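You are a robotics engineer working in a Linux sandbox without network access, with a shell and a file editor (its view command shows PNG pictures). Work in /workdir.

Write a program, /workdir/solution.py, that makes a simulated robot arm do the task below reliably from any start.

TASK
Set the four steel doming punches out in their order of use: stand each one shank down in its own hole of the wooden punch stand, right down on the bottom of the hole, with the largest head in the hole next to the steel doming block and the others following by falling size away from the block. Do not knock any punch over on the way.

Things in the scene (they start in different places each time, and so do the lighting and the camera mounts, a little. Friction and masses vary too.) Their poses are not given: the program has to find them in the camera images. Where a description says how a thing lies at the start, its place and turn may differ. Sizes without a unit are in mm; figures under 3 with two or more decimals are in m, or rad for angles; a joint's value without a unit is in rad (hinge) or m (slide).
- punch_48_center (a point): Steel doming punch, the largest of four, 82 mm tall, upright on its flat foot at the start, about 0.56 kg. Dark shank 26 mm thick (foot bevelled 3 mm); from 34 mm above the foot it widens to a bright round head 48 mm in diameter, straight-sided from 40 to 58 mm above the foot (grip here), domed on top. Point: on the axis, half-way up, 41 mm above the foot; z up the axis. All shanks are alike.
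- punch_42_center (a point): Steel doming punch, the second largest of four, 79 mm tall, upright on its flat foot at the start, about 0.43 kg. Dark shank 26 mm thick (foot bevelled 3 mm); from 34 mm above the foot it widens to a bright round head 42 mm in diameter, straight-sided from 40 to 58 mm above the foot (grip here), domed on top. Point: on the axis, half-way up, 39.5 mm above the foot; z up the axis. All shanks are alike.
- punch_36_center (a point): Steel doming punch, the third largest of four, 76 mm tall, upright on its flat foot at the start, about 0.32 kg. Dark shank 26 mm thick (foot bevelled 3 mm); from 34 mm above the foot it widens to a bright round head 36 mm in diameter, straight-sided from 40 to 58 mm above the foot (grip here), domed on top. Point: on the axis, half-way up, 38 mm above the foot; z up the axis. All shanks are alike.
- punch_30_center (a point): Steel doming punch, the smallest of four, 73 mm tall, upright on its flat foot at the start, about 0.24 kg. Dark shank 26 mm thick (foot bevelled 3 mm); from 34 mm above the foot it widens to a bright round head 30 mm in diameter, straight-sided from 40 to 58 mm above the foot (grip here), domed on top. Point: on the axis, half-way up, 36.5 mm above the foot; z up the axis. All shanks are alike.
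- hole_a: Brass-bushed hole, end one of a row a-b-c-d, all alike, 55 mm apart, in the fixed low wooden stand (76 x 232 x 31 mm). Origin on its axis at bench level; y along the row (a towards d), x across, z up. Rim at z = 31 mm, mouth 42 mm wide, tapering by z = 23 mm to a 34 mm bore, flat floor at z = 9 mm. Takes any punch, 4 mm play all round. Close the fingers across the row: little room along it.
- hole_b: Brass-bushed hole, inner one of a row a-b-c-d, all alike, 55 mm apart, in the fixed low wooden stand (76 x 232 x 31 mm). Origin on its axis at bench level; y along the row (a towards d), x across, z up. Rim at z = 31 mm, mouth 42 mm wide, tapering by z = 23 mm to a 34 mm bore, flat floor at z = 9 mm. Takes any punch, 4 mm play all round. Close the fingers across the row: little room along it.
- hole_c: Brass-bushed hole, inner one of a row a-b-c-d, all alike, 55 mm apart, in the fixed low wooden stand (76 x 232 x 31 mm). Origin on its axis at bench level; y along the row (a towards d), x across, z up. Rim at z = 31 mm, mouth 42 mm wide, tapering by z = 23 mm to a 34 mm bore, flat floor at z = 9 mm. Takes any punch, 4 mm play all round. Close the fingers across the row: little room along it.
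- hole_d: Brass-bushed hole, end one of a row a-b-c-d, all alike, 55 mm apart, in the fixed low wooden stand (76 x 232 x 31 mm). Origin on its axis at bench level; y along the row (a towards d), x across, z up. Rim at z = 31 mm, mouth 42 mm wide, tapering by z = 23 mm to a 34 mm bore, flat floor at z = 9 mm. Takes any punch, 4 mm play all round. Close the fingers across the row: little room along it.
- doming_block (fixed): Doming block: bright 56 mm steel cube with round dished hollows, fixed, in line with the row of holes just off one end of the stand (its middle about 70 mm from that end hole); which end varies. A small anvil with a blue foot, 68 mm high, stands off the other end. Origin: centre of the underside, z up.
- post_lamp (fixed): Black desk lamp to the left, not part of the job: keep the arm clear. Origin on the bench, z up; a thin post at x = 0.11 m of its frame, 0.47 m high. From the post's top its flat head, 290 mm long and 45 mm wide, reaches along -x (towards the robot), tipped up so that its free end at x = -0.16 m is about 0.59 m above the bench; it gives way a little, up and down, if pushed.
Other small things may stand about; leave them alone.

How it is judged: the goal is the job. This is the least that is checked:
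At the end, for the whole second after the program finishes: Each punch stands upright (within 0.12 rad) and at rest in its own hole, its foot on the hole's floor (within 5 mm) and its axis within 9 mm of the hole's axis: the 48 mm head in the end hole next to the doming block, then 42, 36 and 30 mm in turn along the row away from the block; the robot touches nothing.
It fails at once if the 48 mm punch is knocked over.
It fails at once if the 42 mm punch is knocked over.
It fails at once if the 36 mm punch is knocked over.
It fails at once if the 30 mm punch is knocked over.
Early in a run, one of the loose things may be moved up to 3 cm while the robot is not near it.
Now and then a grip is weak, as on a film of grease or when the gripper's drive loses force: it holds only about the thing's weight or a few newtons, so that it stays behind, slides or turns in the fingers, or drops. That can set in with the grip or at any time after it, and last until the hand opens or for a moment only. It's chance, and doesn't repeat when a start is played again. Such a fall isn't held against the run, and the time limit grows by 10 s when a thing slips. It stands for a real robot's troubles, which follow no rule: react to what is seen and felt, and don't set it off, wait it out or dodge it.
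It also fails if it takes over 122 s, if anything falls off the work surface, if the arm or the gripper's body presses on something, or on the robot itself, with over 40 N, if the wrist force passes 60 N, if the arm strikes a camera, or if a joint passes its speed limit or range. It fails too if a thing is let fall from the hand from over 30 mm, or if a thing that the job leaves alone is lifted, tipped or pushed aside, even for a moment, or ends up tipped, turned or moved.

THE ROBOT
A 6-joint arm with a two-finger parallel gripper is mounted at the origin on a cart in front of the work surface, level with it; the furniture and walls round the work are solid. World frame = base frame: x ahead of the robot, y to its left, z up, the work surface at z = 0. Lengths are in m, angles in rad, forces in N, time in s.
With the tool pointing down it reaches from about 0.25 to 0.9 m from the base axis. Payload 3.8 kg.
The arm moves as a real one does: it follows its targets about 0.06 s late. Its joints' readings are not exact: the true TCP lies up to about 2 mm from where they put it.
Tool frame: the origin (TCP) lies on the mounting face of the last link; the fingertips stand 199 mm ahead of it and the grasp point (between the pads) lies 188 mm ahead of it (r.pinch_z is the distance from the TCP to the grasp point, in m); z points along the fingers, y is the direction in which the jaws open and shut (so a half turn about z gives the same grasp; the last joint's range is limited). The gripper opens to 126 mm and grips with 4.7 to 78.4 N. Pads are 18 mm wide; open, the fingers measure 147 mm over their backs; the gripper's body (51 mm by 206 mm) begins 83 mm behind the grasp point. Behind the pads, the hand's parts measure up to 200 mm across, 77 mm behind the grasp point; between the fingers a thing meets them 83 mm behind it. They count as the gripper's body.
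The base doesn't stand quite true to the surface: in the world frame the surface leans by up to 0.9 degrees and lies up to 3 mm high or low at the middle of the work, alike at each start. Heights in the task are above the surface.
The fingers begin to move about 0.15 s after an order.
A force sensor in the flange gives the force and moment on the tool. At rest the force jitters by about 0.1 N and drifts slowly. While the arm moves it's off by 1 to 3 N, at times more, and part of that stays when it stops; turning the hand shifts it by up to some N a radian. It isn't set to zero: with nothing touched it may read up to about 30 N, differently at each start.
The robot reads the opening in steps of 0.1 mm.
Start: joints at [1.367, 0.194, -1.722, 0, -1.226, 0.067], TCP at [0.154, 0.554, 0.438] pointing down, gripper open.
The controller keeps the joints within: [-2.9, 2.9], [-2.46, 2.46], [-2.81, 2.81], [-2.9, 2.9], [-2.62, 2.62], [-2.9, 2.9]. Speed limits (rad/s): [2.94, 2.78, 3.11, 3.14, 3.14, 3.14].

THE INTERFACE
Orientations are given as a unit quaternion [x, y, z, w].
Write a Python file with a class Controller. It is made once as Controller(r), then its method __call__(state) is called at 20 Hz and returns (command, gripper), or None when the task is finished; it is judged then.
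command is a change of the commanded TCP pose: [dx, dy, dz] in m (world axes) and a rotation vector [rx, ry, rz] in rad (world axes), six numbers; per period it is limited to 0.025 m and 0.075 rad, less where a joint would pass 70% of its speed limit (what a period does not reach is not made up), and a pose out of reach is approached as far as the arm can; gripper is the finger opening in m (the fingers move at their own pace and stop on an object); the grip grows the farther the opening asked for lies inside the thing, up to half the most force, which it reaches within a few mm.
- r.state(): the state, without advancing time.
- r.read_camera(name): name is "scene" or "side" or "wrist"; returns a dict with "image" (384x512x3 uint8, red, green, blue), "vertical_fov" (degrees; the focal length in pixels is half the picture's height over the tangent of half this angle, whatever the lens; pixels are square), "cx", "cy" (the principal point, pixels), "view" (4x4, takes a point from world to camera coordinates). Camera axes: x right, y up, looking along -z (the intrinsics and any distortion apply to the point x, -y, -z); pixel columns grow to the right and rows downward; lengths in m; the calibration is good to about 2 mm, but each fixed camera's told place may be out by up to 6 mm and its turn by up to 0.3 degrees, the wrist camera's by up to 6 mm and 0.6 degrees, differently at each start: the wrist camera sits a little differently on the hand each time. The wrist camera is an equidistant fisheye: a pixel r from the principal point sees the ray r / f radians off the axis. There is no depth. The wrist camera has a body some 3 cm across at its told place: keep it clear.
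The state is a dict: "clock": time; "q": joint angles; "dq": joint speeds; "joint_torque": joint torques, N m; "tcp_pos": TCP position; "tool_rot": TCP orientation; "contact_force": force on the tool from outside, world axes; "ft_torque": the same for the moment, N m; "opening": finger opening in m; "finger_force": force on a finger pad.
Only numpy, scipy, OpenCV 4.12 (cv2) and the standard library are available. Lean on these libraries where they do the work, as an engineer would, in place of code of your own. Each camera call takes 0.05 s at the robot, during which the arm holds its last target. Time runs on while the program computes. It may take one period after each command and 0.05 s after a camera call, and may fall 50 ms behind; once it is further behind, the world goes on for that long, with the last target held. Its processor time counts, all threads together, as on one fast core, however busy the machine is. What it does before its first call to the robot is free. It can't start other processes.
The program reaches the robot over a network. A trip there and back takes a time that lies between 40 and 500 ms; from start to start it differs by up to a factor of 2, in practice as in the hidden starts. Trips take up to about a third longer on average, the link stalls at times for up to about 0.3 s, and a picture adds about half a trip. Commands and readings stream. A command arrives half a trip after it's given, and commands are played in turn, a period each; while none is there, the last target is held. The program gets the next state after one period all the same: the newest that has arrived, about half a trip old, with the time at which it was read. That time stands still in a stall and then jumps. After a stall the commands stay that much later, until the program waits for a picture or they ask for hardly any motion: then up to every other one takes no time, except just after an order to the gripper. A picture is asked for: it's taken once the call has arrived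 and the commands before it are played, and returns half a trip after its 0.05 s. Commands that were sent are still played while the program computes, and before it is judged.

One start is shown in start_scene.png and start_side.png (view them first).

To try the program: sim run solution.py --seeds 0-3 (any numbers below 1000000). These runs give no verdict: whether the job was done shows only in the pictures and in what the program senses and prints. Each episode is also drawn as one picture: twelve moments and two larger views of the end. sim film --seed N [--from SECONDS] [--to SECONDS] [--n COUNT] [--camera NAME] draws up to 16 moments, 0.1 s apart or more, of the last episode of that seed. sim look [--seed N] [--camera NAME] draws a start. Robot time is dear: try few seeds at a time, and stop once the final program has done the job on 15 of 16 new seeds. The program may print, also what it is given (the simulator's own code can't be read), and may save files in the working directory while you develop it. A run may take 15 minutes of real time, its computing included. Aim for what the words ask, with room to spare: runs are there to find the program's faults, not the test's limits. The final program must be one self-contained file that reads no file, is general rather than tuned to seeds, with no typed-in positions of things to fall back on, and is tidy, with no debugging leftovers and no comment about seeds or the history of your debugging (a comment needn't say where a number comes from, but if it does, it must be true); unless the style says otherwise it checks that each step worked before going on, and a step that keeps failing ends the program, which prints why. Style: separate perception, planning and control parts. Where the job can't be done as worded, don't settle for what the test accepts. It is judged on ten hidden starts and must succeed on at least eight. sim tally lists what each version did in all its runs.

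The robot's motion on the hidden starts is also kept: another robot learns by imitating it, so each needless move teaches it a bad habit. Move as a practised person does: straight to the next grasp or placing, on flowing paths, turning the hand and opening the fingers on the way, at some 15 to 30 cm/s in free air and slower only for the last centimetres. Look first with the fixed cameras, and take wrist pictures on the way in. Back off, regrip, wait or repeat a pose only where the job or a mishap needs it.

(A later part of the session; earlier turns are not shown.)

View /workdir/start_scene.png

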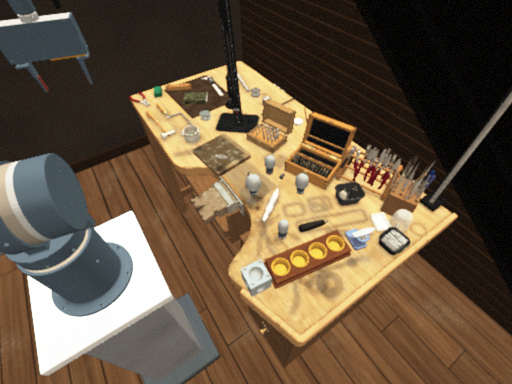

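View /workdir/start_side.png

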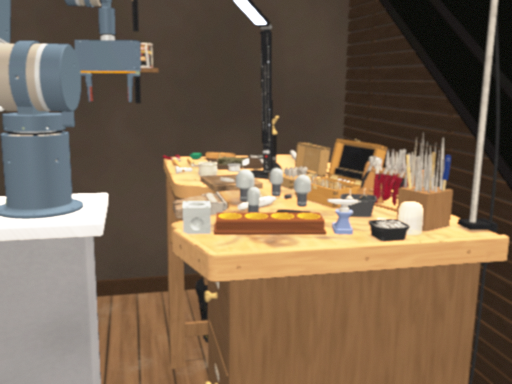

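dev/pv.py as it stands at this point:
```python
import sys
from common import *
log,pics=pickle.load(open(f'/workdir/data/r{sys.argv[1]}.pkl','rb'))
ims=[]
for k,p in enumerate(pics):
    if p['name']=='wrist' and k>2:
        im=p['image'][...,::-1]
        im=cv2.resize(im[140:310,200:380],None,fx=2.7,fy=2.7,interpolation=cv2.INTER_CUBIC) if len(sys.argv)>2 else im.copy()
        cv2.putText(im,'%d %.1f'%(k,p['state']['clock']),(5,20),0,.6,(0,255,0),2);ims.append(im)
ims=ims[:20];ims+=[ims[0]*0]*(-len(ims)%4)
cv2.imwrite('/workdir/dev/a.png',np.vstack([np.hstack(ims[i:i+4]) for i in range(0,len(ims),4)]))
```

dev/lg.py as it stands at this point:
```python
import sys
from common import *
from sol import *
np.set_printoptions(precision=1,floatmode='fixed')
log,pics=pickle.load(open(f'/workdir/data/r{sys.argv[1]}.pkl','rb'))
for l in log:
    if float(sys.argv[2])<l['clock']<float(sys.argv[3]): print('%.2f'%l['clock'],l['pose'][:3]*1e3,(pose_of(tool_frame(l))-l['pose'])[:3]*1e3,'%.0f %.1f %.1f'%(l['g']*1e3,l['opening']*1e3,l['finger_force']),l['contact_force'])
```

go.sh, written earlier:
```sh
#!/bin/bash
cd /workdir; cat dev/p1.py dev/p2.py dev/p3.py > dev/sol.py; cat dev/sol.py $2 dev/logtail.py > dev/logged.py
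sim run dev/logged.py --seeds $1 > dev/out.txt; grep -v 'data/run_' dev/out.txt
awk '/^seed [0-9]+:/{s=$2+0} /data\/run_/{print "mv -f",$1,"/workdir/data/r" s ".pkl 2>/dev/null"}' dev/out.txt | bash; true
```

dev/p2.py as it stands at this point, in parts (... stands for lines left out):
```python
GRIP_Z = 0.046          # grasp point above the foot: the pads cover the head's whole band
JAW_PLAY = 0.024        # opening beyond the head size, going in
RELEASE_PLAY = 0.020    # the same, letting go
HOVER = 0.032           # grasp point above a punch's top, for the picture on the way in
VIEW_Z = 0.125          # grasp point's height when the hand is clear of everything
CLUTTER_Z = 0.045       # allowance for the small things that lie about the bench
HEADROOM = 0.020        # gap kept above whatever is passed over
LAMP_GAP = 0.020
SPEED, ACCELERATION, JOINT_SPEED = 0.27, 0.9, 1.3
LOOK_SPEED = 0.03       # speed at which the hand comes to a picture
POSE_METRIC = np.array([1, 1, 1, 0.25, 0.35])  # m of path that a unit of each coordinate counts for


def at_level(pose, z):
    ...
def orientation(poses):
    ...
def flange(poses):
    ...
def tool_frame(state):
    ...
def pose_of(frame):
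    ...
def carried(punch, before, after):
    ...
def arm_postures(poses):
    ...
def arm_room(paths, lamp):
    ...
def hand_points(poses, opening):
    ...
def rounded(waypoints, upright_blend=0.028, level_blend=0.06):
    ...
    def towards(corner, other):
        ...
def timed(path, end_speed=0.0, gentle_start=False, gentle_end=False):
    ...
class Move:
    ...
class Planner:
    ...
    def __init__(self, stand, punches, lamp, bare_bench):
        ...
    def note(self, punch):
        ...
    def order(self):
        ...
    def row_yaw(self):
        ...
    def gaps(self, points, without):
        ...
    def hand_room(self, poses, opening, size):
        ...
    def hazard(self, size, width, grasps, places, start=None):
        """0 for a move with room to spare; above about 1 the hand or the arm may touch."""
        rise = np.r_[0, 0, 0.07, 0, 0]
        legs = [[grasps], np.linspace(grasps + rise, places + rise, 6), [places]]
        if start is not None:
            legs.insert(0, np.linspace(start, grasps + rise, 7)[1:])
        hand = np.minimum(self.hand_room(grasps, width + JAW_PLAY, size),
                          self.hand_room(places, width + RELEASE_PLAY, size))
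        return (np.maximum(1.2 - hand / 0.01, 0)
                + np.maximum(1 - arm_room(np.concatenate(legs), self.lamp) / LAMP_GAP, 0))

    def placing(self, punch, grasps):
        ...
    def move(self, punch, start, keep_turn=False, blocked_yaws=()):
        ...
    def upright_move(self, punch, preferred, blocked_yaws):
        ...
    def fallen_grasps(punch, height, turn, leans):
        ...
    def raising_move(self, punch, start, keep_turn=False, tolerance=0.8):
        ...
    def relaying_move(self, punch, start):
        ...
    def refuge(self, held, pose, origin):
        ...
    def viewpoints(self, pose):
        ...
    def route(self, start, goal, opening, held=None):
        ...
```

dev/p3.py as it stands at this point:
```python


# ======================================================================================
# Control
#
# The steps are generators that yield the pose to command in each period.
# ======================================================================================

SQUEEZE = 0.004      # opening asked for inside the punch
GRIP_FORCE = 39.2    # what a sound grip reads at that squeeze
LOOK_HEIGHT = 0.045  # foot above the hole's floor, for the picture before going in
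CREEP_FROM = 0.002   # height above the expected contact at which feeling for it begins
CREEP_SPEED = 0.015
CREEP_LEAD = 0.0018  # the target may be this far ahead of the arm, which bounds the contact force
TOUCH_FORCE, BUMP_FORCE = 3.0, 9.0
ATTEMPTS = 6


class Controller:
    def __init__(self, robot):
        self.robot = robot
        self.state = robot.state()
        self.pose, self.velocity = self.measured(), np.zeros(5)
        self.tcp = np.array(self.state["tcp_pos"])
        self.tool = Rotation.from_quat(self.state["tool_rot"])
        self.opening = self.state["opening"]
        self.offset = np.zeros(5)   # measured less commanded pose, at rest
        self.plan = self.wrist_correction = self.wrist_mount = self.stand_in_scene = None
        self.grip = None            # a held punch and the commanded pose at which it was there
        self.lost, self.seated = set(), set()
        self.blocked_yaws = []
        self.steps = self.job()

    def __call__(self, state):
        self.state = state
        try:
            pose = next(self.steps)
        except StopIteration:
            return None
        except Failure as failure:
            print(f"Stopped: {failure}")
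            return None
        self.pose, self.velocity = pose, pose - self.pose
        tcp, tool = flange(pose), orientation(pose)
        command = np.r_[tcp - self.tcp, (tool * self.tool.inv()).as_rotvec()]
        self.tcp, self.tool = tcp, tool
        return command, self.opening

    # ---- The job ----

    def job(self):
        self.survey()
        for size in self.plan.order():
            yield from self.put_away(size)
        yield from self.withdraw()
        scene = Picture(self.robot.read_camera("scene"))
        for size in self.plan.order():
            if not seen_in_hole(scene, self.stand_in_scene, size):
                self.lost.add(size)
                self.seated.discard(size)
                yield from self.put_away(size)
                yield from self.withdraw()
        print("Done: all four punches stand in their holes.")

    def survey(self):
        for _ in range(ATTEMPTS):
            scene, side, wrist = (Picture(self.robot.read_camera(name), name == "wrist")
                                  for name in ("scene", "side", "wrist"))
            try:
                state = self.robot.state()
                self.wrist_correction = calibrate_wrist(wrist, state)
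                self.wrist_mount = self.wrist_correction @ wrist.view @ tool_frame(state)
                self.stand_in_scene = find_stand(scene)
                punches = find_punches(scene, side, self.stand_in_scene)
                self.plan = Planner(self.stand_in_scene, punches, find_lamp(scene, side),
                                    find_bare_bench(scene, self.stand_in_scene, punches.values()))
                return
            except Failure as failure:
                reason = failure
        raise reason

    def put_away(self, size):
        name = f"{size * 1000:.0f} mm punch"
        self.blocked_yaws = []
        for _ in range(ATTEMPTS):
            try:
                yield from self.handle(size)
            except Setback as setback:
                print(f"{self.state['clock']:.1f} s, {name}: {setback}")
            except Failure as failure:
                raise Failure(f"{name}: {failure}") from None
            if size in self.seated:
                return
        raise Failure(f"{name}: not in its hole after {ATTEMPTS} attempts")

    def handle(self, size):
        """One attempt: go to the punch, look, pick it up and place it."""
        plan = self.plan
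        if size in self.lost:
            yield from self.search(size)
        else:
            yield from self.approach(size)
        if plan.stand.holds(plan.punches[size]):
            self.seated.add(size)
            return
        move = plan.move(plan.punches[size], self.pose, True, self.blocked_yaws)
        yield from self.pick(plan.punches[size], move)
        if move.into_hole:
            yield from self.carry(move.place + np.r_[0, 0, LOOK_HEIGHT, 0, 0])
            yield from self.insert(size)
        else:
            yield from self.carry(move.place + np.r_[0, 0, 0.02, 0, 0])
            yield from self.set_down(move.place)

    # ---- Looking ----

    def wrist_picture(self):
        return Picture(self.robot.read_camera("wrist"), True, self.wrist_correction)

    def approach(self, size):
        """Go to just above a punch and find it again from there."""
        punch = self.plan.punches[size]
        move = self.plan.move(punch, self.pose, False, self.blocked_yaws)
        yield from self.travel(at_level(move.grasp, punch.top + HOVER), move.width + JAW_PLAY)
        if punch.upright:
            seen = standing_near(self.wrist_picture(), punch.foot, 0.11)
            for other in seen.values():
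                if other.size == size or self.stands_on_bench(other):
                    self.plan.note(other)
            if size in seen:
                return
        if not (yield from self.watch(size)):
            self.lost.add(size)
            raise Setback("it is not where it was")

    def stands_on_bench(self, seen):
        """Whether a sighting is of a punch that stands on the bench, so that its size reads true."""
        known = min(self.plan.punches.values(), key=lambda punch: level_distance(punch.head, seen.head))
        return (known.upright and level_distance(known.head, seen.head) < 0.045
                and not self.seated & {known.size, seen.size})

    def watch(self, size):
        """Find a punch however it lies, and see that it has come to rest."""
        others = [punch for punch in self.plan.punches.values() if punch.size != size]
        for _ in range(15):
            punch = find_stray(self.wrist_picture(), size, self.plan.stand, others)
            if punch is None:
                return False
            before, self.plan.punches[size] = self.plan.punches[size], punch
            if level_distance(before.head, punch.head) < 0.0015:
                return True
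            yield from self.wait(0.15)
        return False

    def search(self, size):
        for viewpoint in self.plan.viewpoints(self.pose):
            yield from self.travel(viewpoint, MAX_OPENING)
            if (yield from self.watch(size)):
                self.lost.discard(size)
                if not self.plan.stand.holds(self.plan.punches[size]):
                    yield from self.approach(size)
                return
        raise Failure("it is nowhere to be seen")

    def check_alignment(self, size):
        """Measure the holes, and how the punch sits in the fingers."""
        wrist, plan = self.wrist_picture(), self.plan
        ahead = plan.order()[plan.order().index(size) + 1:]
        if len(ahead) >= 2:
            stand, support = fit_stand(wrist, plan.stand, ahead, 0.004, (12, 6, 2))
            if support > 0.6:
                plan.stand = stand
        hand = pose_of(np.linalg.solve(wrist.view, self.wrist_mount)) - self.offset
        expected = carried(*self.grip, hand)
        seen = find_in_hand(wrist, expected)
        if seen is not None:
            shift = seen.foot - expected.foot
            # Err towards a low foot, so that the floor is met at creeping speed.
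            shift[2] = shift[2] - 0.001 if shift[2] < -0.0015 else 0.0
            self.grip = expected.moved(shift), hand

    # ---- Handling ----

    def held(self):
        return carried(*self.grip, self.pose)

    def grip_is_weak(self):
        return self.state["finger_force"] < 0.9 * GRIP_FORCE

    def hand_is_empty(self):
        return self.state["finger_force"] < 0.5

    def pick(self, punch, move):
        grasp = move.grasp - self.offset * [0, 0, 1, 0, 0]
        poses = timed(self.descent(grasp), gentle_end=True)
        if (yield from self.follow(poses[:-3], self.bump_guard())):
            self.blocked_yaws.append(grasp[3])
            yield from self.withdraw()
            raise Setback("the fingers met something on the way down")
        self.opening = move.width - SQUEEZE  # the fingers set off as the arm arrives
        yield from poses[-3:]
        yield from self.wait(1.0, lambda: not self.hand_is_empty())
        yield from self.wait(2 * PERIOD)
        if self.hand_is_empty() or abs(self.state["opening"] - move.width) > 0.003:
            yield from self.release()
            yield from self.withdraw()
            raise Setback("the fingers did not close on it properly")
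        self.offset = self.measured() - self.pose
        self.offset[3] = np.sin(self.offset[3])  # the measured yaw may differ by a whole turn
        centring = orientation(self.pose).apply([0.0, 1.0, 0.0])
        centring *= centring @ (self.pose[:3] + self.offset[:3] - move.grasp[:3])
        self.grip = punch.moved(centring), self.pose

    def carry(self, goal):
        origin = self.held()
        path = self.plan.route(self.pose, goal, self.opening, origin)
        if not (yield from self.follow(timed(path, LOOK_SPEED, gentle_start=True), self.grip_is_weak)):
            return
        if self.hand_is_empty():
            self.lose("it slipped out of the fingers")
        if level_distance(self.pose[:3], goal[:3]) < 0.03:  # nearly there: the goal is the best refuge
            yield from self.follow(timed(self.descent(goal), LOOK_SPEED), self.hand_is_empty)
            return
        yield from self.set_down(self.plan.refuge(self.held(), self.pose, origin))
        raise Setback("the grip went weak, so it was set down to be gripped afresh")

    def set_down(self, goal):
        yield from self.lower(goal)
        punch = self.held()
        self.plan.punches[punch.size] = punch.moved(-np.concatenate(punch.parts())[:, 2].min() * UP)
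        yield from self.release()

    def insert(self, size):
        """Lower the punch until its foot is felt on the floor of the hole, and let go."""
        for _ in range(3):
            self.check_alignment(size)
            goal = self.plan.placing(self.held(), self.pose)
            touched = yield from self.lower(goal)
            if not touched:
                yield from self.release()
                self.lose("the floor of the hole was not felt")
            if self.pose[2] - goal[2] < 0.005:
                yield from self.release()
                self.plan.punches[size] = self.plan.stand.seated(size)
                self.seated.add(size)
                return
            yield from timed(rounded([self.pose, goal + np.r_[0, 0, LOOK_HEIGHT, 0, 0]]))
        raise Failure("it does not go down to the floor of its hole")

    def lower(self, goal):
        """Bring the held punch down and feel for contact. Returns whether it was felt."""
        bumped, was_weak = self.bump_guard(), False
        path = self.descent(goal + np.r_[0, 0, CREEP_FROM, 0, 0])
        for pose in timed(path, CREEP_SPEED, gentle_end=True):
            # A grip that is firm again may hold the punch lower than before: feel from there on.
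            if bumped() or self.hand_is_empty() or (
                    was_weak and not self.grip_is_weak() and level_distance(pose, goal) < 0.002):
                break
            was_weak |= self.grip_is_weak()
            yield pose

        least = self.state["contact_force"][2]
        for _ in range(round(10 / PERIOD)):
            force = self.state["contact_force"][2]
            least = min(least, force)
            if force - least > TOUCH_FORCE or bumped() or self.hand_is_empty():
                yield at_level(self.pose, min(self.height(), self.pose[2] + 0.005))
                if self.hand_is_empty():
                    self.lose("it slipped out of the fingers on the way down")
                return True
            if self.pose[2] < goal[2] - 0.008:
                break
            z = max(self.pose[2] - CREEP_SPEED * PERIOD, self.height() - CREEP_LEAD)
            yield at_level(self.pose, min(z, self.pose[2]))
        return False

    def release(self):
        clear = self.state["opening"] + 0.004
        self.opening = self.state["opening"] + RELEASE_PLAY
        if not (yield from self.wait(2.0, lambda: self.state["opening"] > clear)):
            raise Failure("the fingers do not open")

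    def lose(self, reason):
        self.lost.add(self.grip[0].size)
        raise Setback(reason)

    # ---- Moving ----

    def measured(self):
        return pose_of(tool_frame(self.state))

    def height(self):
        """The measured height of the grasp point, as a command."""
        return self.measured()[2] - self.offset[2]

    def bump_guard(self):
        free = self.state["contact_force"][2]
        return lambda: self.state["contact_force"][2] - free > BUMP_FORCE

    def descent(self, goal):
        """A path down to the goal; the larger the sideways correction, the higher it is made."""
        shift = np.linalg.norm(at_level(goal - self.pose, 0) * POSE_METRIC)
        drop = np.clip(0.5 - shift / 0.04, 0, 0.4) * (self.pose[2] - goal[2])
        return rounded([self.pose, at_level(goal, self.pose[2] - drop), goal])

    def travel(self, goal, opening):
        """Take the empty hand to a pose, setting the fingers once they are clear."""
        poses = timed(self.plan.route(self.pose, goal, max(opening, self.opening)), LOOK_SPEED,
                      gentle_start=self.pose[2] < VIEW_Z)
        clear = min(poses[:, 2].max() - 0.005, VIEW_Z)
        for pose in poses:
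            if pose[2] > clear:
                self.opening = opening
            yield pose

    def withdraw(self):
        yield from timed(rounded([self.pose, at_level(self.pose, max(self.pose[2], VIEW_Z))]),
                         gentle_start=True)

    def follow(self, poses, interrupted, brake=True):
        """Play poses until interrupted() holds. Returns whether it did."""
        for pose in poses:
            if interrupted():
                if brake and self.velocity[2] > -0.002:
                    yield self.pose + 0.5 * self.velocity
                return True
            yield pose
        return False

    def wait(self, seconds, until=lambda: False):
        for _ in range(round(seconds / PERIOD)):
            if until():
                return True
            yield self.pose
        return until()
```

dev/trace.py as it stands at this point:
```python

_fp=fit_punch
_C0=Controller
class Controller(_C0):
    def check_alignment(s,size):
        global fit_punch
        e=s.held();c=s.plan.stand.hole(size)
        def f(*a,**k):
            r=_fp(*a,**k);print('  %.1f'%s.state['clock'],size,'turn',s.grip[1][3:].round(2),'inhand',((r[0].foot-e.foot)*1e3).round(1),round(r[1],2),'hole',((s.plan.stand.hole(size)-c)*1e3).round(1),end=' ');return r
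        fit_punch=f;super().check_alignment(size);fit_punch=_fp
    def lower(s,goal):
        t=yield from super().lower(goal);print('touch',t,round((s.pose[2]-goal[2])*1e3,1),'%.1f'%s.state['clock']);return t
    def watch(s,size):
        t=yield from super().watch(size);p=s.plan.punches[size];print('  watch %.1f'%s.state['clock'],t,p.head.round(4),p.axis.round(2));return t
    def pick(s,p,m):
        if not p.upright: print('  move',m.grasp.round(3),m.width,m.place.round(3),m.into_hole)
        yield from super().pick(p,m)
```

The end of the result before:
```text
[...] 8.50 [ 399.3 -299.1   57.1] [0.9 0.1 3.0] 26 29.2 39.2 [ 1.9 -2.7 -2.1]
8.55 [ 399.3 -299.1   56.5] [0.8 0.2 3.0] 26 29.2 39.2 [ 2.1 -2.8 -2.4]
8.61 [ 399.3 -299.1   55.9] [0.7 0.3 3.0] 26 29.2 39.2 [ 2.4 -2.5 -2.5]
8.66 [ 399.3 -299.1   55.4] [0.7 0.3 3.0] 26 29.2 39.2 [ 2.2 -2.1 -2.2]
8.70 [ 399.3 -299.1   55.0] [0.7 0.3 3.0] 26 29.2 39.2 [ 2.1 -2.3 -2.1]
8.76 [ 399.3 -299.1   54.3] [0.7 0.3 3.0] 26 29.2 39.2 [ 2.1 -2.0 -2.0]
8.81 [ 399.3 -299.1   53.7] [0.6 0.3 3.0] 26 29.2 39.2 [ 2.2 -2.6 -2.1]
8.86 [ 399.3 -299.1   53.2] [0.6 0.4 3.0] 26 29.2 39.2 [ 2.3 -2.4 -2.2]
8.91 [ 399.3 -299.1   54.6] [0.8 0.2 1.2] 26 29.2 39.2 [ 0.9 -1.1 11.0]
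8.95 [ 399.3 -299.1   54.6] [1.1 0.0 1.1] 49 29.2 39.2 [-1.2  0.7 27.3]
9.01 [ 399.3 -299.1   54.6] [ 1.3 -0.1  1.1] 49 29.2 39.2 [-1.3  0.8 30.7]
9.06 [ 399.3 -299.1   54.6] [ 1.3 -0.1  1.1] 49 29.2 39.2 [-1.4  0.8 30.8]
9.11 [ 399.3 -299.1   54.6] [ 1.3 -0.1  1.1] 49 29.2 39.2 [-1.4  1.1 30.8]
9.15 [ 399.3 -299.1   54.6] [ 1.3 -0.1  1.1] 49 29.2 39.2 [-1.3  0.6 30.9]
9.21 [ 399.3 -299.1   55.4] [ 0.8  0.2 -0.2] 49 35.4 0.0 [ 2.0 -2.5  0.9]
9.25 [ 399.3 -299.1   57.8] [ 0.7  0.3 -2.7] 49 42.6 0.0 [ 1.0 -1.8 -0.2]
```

```bash
cd /workdir; python3 - <<'E'
s=open('dev/p2.py').read()
s=s.replace("LAMP_GAP = 0.020","LAMP_GAP = 0.030")
s=s.replace("+ np.maximum(1 - arm_room(","+ 1.3 * np.maximum(1 - arm_room(")
open('dev/p2.py','w').write(s)
s=open('dev/p3.py').read()
s=s.replace("CREEP_LEAD = 0.0018","CREEP_LEAD = 0.0016").replace("CREEP_FROM = 0.002  ","CREEP_FROM = 0.0015 ")
s=s.replace('''            # Err towards a low foot, so that the floor is met at creeping speed.
            shift[2] = shift[2] - 0.001 if shift[2] < -0.0015 else 0.0
''','''            shift[2] *= shift[2] < -0.002  # it can only slide down; less than this is noise
''')
s=s.replace('''        """Go to just above a punch and find it again from there."""''','''        """Go to just above a punch, unless the hand is already round it, and find it from there."""''')
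s=s.replace('''        yield from self.travel(at_level(move.grasp, punch.top + HOVER), move.width + JAW_PLAY)
''','''        if not (punch.upright and np.linalg.norm(move.grasp[:3] - self.pose[:3]) < 0.008):
            yield from self.travel(at_level(move.grasp, punch.top + HOVER), move.width + JAW_PLAY)
''')
s=s.replace('''            if self.pose[2] < goal[2] - 0.008:
                break
''','''            if self.pose[2] < goal[2] - (0.0 if self.grip_is_weak() else 0.008):
                break  # a weak grip gives way, so there is nothing to feel for
''')
open('dev/p3.py','w').write(s)
s=open('dev/trace.py').read()
a=s.index('    def check_al');b=s.index('    def lower')
s=s[:a]+'''    def check_alignment(s,size):
        global find_in_hand
        c=s.plan.stand.hole(size)
        def f(w,e):
            r=_fp(w,e);print('  %.1f'%s.state['clock'],size,'turn',s.grip[1][3:].round(2),'inhand',r and ((r.foot-e.foot)*1e3).round(1),'hole',((s.plan.stand.hole(size)-c)*1e3).round(1),end=' ');return r
        find_in_hand=f;super().check_alignment(size);find_in_hand=_fp
'''+s[b:]
open('dev/trace.py','w').write(s.replace('_fp=fit_punch','_fp=find_in_hand'))
E
cat > dev/drop.py <<'E'

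_C1=Controller
class Controller(_C1):
    _dropped=0
    def follow(s,poses,interrupted,brake=True):
        if interrupted==s.grip_is_weak and not s._dropped and level_distance(poses[0,:3],poses[-1,:3])>.2:
            s._dropped=1;poses=list(poses);k=int(len(poses)*DROP_AT)
            if (yield from super().follow(poses[:k],interrupted)): s._dropped=0;return True
            s.opening=s.state['opening']+.003;print('INJECT drop',s.grip[0].size,s.state['clock']);poses=poses[k:]
        return (yield from super().follow(poses,interrupted))
DROP_AT=.42
E
dev/go.sh 4-6 "dev/trace.py dev/drop.py"
```

```text
seed 4: ran (43.23 s, 2.65 s of it while the program computed)
  peaks (forces smoothed over 0.04 s; joint_speed as a share of its limit): {'wrist_N': 24.93, 'joint_speed': 0.41}
  printed:
      7.0 0.03 turn [-0.18  0.  ] inhand [-1.3 -0.6 -2.6] hole [3.8 0.3 0. ] touch True -3.2 8.3
      12.6 0.036 turn [-0.18  0.  ] inhand [-0.8 -0.5 -1.2] hole [ 0.  -0.   0.3] touch True -1.5 13.9
    INJECT drop 0.042 18.7083
    19.0 s, 42 mm punch: it slipped out of the fingers
      watch 19.0 False [0.5809 0.0882 0.0508] [0. 0. 1.]
      watch 21.3 True [ 0.5789 -0.147   0.0221] [ 0.08 -0.98  0.2 ]
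      watch 24.5 True [ 0.5796 -0.1488  0.0234] [ 0.08 -0.97  0.21]
      move [ 0.58  -0.149  0.023 -1.485 -0.6  ] 0.042 [ 0.551 -0.298  0.058 -0.182  0.76 ] True
      30.1 0.042 turn [-1.48 -0.6 ] inhand [1.1 0.4 1.2] hole [0. 0. 0.] touch True -2.2 32.2
      39.4 0.048 turn [-0.18  0.2 ] inhand [-0.3 -0.1 -1.1] hole [0. 0. 0.] touch True 0.1 40.8
    Done: all four punches stand in their holes.
seed 5: ran (50.18 s, 6.95 s of it while the program computed)
  peaks (forces smoothed over 0.04 s; joint_speed as a share of its limit): {'wrist_N': 36.23, 'joint_speed': 0.41}
  printed:
      6.7 0.048 turn [-0.13  0.  ] inhand [-0.3 -0.3 -0.3] hole [0.6 0.4 0.5] touch True -0.9 7.8
      12.7 0.042 turn [-0.14  0.  ] inhand [-0.8 -0.6 -0.7] hole [0.  0.  0.3] touch True -1.6 14.0
    touch False -0.2 18.6
    18.9 s, 36 mm punch: the grip went weak, so it was set down to be gripped afresh
    INJECT drop 0.036 20.4667
    20.8 s, 36 mm punch: it slipped out of the fingers
      watch 20.8 False [0.6029 0.0468 0.0507] [0. 0. 1.]
      watch 25.1 True [ 0.5738 -0.1439  0.0173] [-0.17 -0.98  0.1 ]
      watch 30.0 True [ 0.5734 -0.1455  0.0171] [-0.17 -0.98  0.12]
      move [ 0.573 -0.145  0.019  1.401  0.7  ] 0.036 [ 0.547 -0.283  0.059 -0.139 -0.752] True
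      35.2 0.036 turn [1.4 0.7] inhand [0.7 0.8 4.3] hole [0. 0. 0.] touch True -5.0 36.6
    touch True 3.6 42.9
    43.1 s, 30 mm punch: the grip went weak, so it was set down to be gripped afresh
      watch 44.0 True [ 0.5528 -0.0934  0.0507] [0. 0. 1.]
      46.6 0.03 turn [-0.14  0.  ] inhand [-1.2 -0.7 -2.8] hole [0. 0. 0.] touch True -3.5 47.8
    Done: all four punches stand in their holes.
seed 6: ran (10.98 s, 1.37 s of it while the program computed)
  peaks (forces smoothed over 0.04 s; joint_speed as a share of its limit): {'wrist_N': 7.1, 'joint_speed': 0.28}
  printed:
    INJECT drop 0.048 6.0667
    6.4 s, 48 mm punch: it slipped out of the fingers
      watch 6.4 False [0.5885 0.0853 0.0514] [0. 0. 1.]
      watch 7.9 False [0.5885 0.0853 0.0514] [0. 0. 1.]
      watch 9.2 False [0.5885 0.0853 0.0514] [0. 0. 1.]
    Stopped: 48 mm punch: it is nowhere to be seen
seed 4 drawn, picture: /workdir/pics/film_52_4.png
seed 5 drawn, picture: /workdir/pics/film_52_5.png
seed 6 drawn, picture: /workdir/pics/film_52_6.png
3 run
```

```bash
cd /workdir; for s in 4 5 6; do cp data/r$s.pkl data/d$s.pkl; done; python3 dev/pv.py 6; cp dev/a.png dev/b.png; python3 dev/pv.py 5; python3 dev/lg.py 5 41 43.3
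```

View /workdir/dev/b.png

View /workdir/dev/a.png

View /workdir/pics/film_52_5.png

```text
41.02 [499.9  29.7 110.0] [ -4.4  -0.5 -35.4] 26 29.2 39.2 [ 5.6 -8.0 -4.3]
41.07 [499.9  29.7 119.6] [ -3.5  -0.4 -35.0] 26 29.2 39.2 [ 5.9 -7.2 -3.3]
41.12 [500.1  29.2 126.9] [ -3.2   0.2 -31.0] 26 29.2 39.2 [ 5.1 -7.0 -3.0]
41.17 [500.8  26.7 132.5] [ -3.3   2.8 -24.7] 26 29.2 39.2 [ 6.6 -6.5 -3.2]
41.22 [502.3  21.9 137.5] [ -3.6   7.7 -18.6] 26 29.2 39.2 [ 5.1 -6.3 -2.8]
41.27 [504.7  14.4 141.9] [ -4.7  14.9 -14.1] 26 29.2 39.2 [ 6.2 -6.3 -2.5]
41.32 [507.8   4.2 145.4] [ -6.9  23.1 -11.2] 26 29.2 39.2 [ 5.7 -6.2 -2.0]
41.37 [511.7  -8.1 148.0] [-9.6 31.1 -9.0] 26 29.2 39.2 [ 4.6 -5.9 -1.9]
41.42 [515.6 -20.8 149.5] [-11.6  36.6  -6.7] 26 29.2 39.2 [ 5.0 -4.7 -2.9]
41.47 [519.6 -33.5 150.4] [-12.3  39.5  -3.4] 26 29.2 39.2 [ 6.1 -4.7 -3.3]
41.52 [523.5 -46.3 150.7] [-11.9  40.2   0.5] 26 29.2 39.2 [ 5.7 -7.0 -2.4]
41.57 [527.5 -59.1 150.7] [-11.1  39.8   3.5] 26 29.2 39.2 [ 6.1 -7.2 -2.4]
41.62 [529.5 -65.4 150.8] [-8.7 32.8  5.1] 26 29.3 29.7 [ 5.7 -7.1 -2.3]
41.67 [530.2 -66.3 150.8] [-5.3 20.3  5.6] 26 29.2 39.2 [ 5.5 -7.7 -3.0]
41.72 [532.2 -68.8 150.8] [-3.8 10.4  5.4] 26 29.2 39.2 [ 5.8 -8.9 -2.5]
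41.77 [535.7 -72.9 150.8] [-4.7  6.1  4.9] 26 29.2 39.2 [  6.9 -10.1  -2.8]
41.82 [540.4 -78.6 150.8] [-8.4  8.4  4.1] 26 29.2 39.2 [ 5.7 -8.2 -2.5]
41.87 [544.5 -83.5 149.7] [-11.9  12.0   4.3] 26 29.2 39.2 [ 4.5 -6.1 -3.1]
41.92 [547.5 -87.1 146.7] [-12.8  13.6   6.6] 26 29.2 39.2 [ 4.5 -5.4 -3.0]
41.97 [549.8 -89.8 141.7] [-10.7  12.5  11.4] 26 29.2 39.2 [ 4.6 -6.2 -3.0]
42.02 [551.3 -91.7 134.1] [-6.7  9.6 18.2] 26 29.2 39.2 [ 6.0 -6.9 -1.9]
42.07 [551.9 -92.4 124.0] [-3.5  6.0 26.0] 26 29.2 39.2 [ 6.6 -7.2 -1.9]
42.12 [551.9 -92.4 111.7] [-0.8  2.7 33.4] 26 29.2 39.2 [ 6.0 -8.2 -1.1]
42.17 [551.9 -92.4  99.0] [ 1.8  0.4 38.6] 26 29.2 39.2 [ 4.1 -7.8 -2.2]
42.22 [551.9 -92.4  88.3] [ 4.6 -0.9 40.4] 26 29.2 39.2 [ 6.5 -8.4 -1.3]
42.27 [551.9 -92.4  79.5] [ 5.8 -1.1 37.9] 26 29.2 39.2 [ 6.1 -6.8 -2.1]
42.32 [551.9 -92.4  72.2] [ 5.1 -1.0 32.3] 26 29.2 39.2 [ 5.8 -7.0 -2.8]
42.37 [551.9 -92.4  66.3] [ 3.4 -0.9 25.9] 26 29.2 39.2 [ 5.9 -6.9 -4.4]
42.42 [551.9 -92.4  61.4] [ 2.0 -0.7 20.4] 26 29.2 39.2 [ 5.9 -7.4 -5.2]
42.47 [551.9 -92.4  57.4] [ 1.5 -0.7 16.3] 26 29.2 39.2 [ 5.4 -7.1 -4.5]
42.52 [551.9 -92.4  54.1] [ 1.6 -0.7 13.4] 26 29.2 39.2 [ 5.3 -7.4 -3.5]
42.57 [551.9 -92.4  51.4] [ 1.8 -0.7 11.3] 26 29.2 39.2 [ 5.5 -6.8 -2.8]
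42.62 [551.9 -92.4  49.2] [ 1.8 -0.7  9.8] 26 29.2 39.2 [ 5.1 -7.1 -2.9]
42.67 [551.9 -92.4  47.5] [ 1.7 -0.7  8.4] 26 29.2 39.2 [ 5.7 -6.8 -2.9]
42.72 [551.9 -92.4  46.4] [ 1.6 -0.7  6.9] 26 29.2 39.2 [ 6.1 -6.9 -2.8]
42.76 [551.9 -92.4  46.4] [ 1.4 -0.7  5.0] 26 29.2 39.2 [ 6.1 -6.8 -2.8]
42.82 [551.9 -92.4  48.5] [ 1.2 -0.7  1.0] 26 29.2 39.2 [ 3.0 -7.8 19.5]
42.87 [551.9 -92.4  48.5] [ 1.7 -0.7  0.8] 49 29.2 39.2 [ 2.8 -7.6 35.5]
42.92 [551.9 -92.4  48.5] [ 1.7 -0.7  0.8] 49 29.2 39.2 [ 2.8 -7.8 35.2]
42.97 [551.9 -92.4  48.5] [ 1.7 -0.7  0.8] 49 29.2 39.2 [ 2.9 -7.4 35.5]
43.02 [551.9 -92.4  48.5] [ 1.7 -0.7  0.8] 49 29.2 39.2 [ 2.7 -7.5 35.5]
43.07 [551.9 -92.4  48.5] [ 1.7 -0.7  0.8] 49 29.5 11.2 [ 4.8 -8.9 21.4]
43.12 [551.9 -92.4  48.5] [ 0.9 -0.6  0.2] 49 35.4 0.0 [ 5.6 -7.1 -1.0]
```

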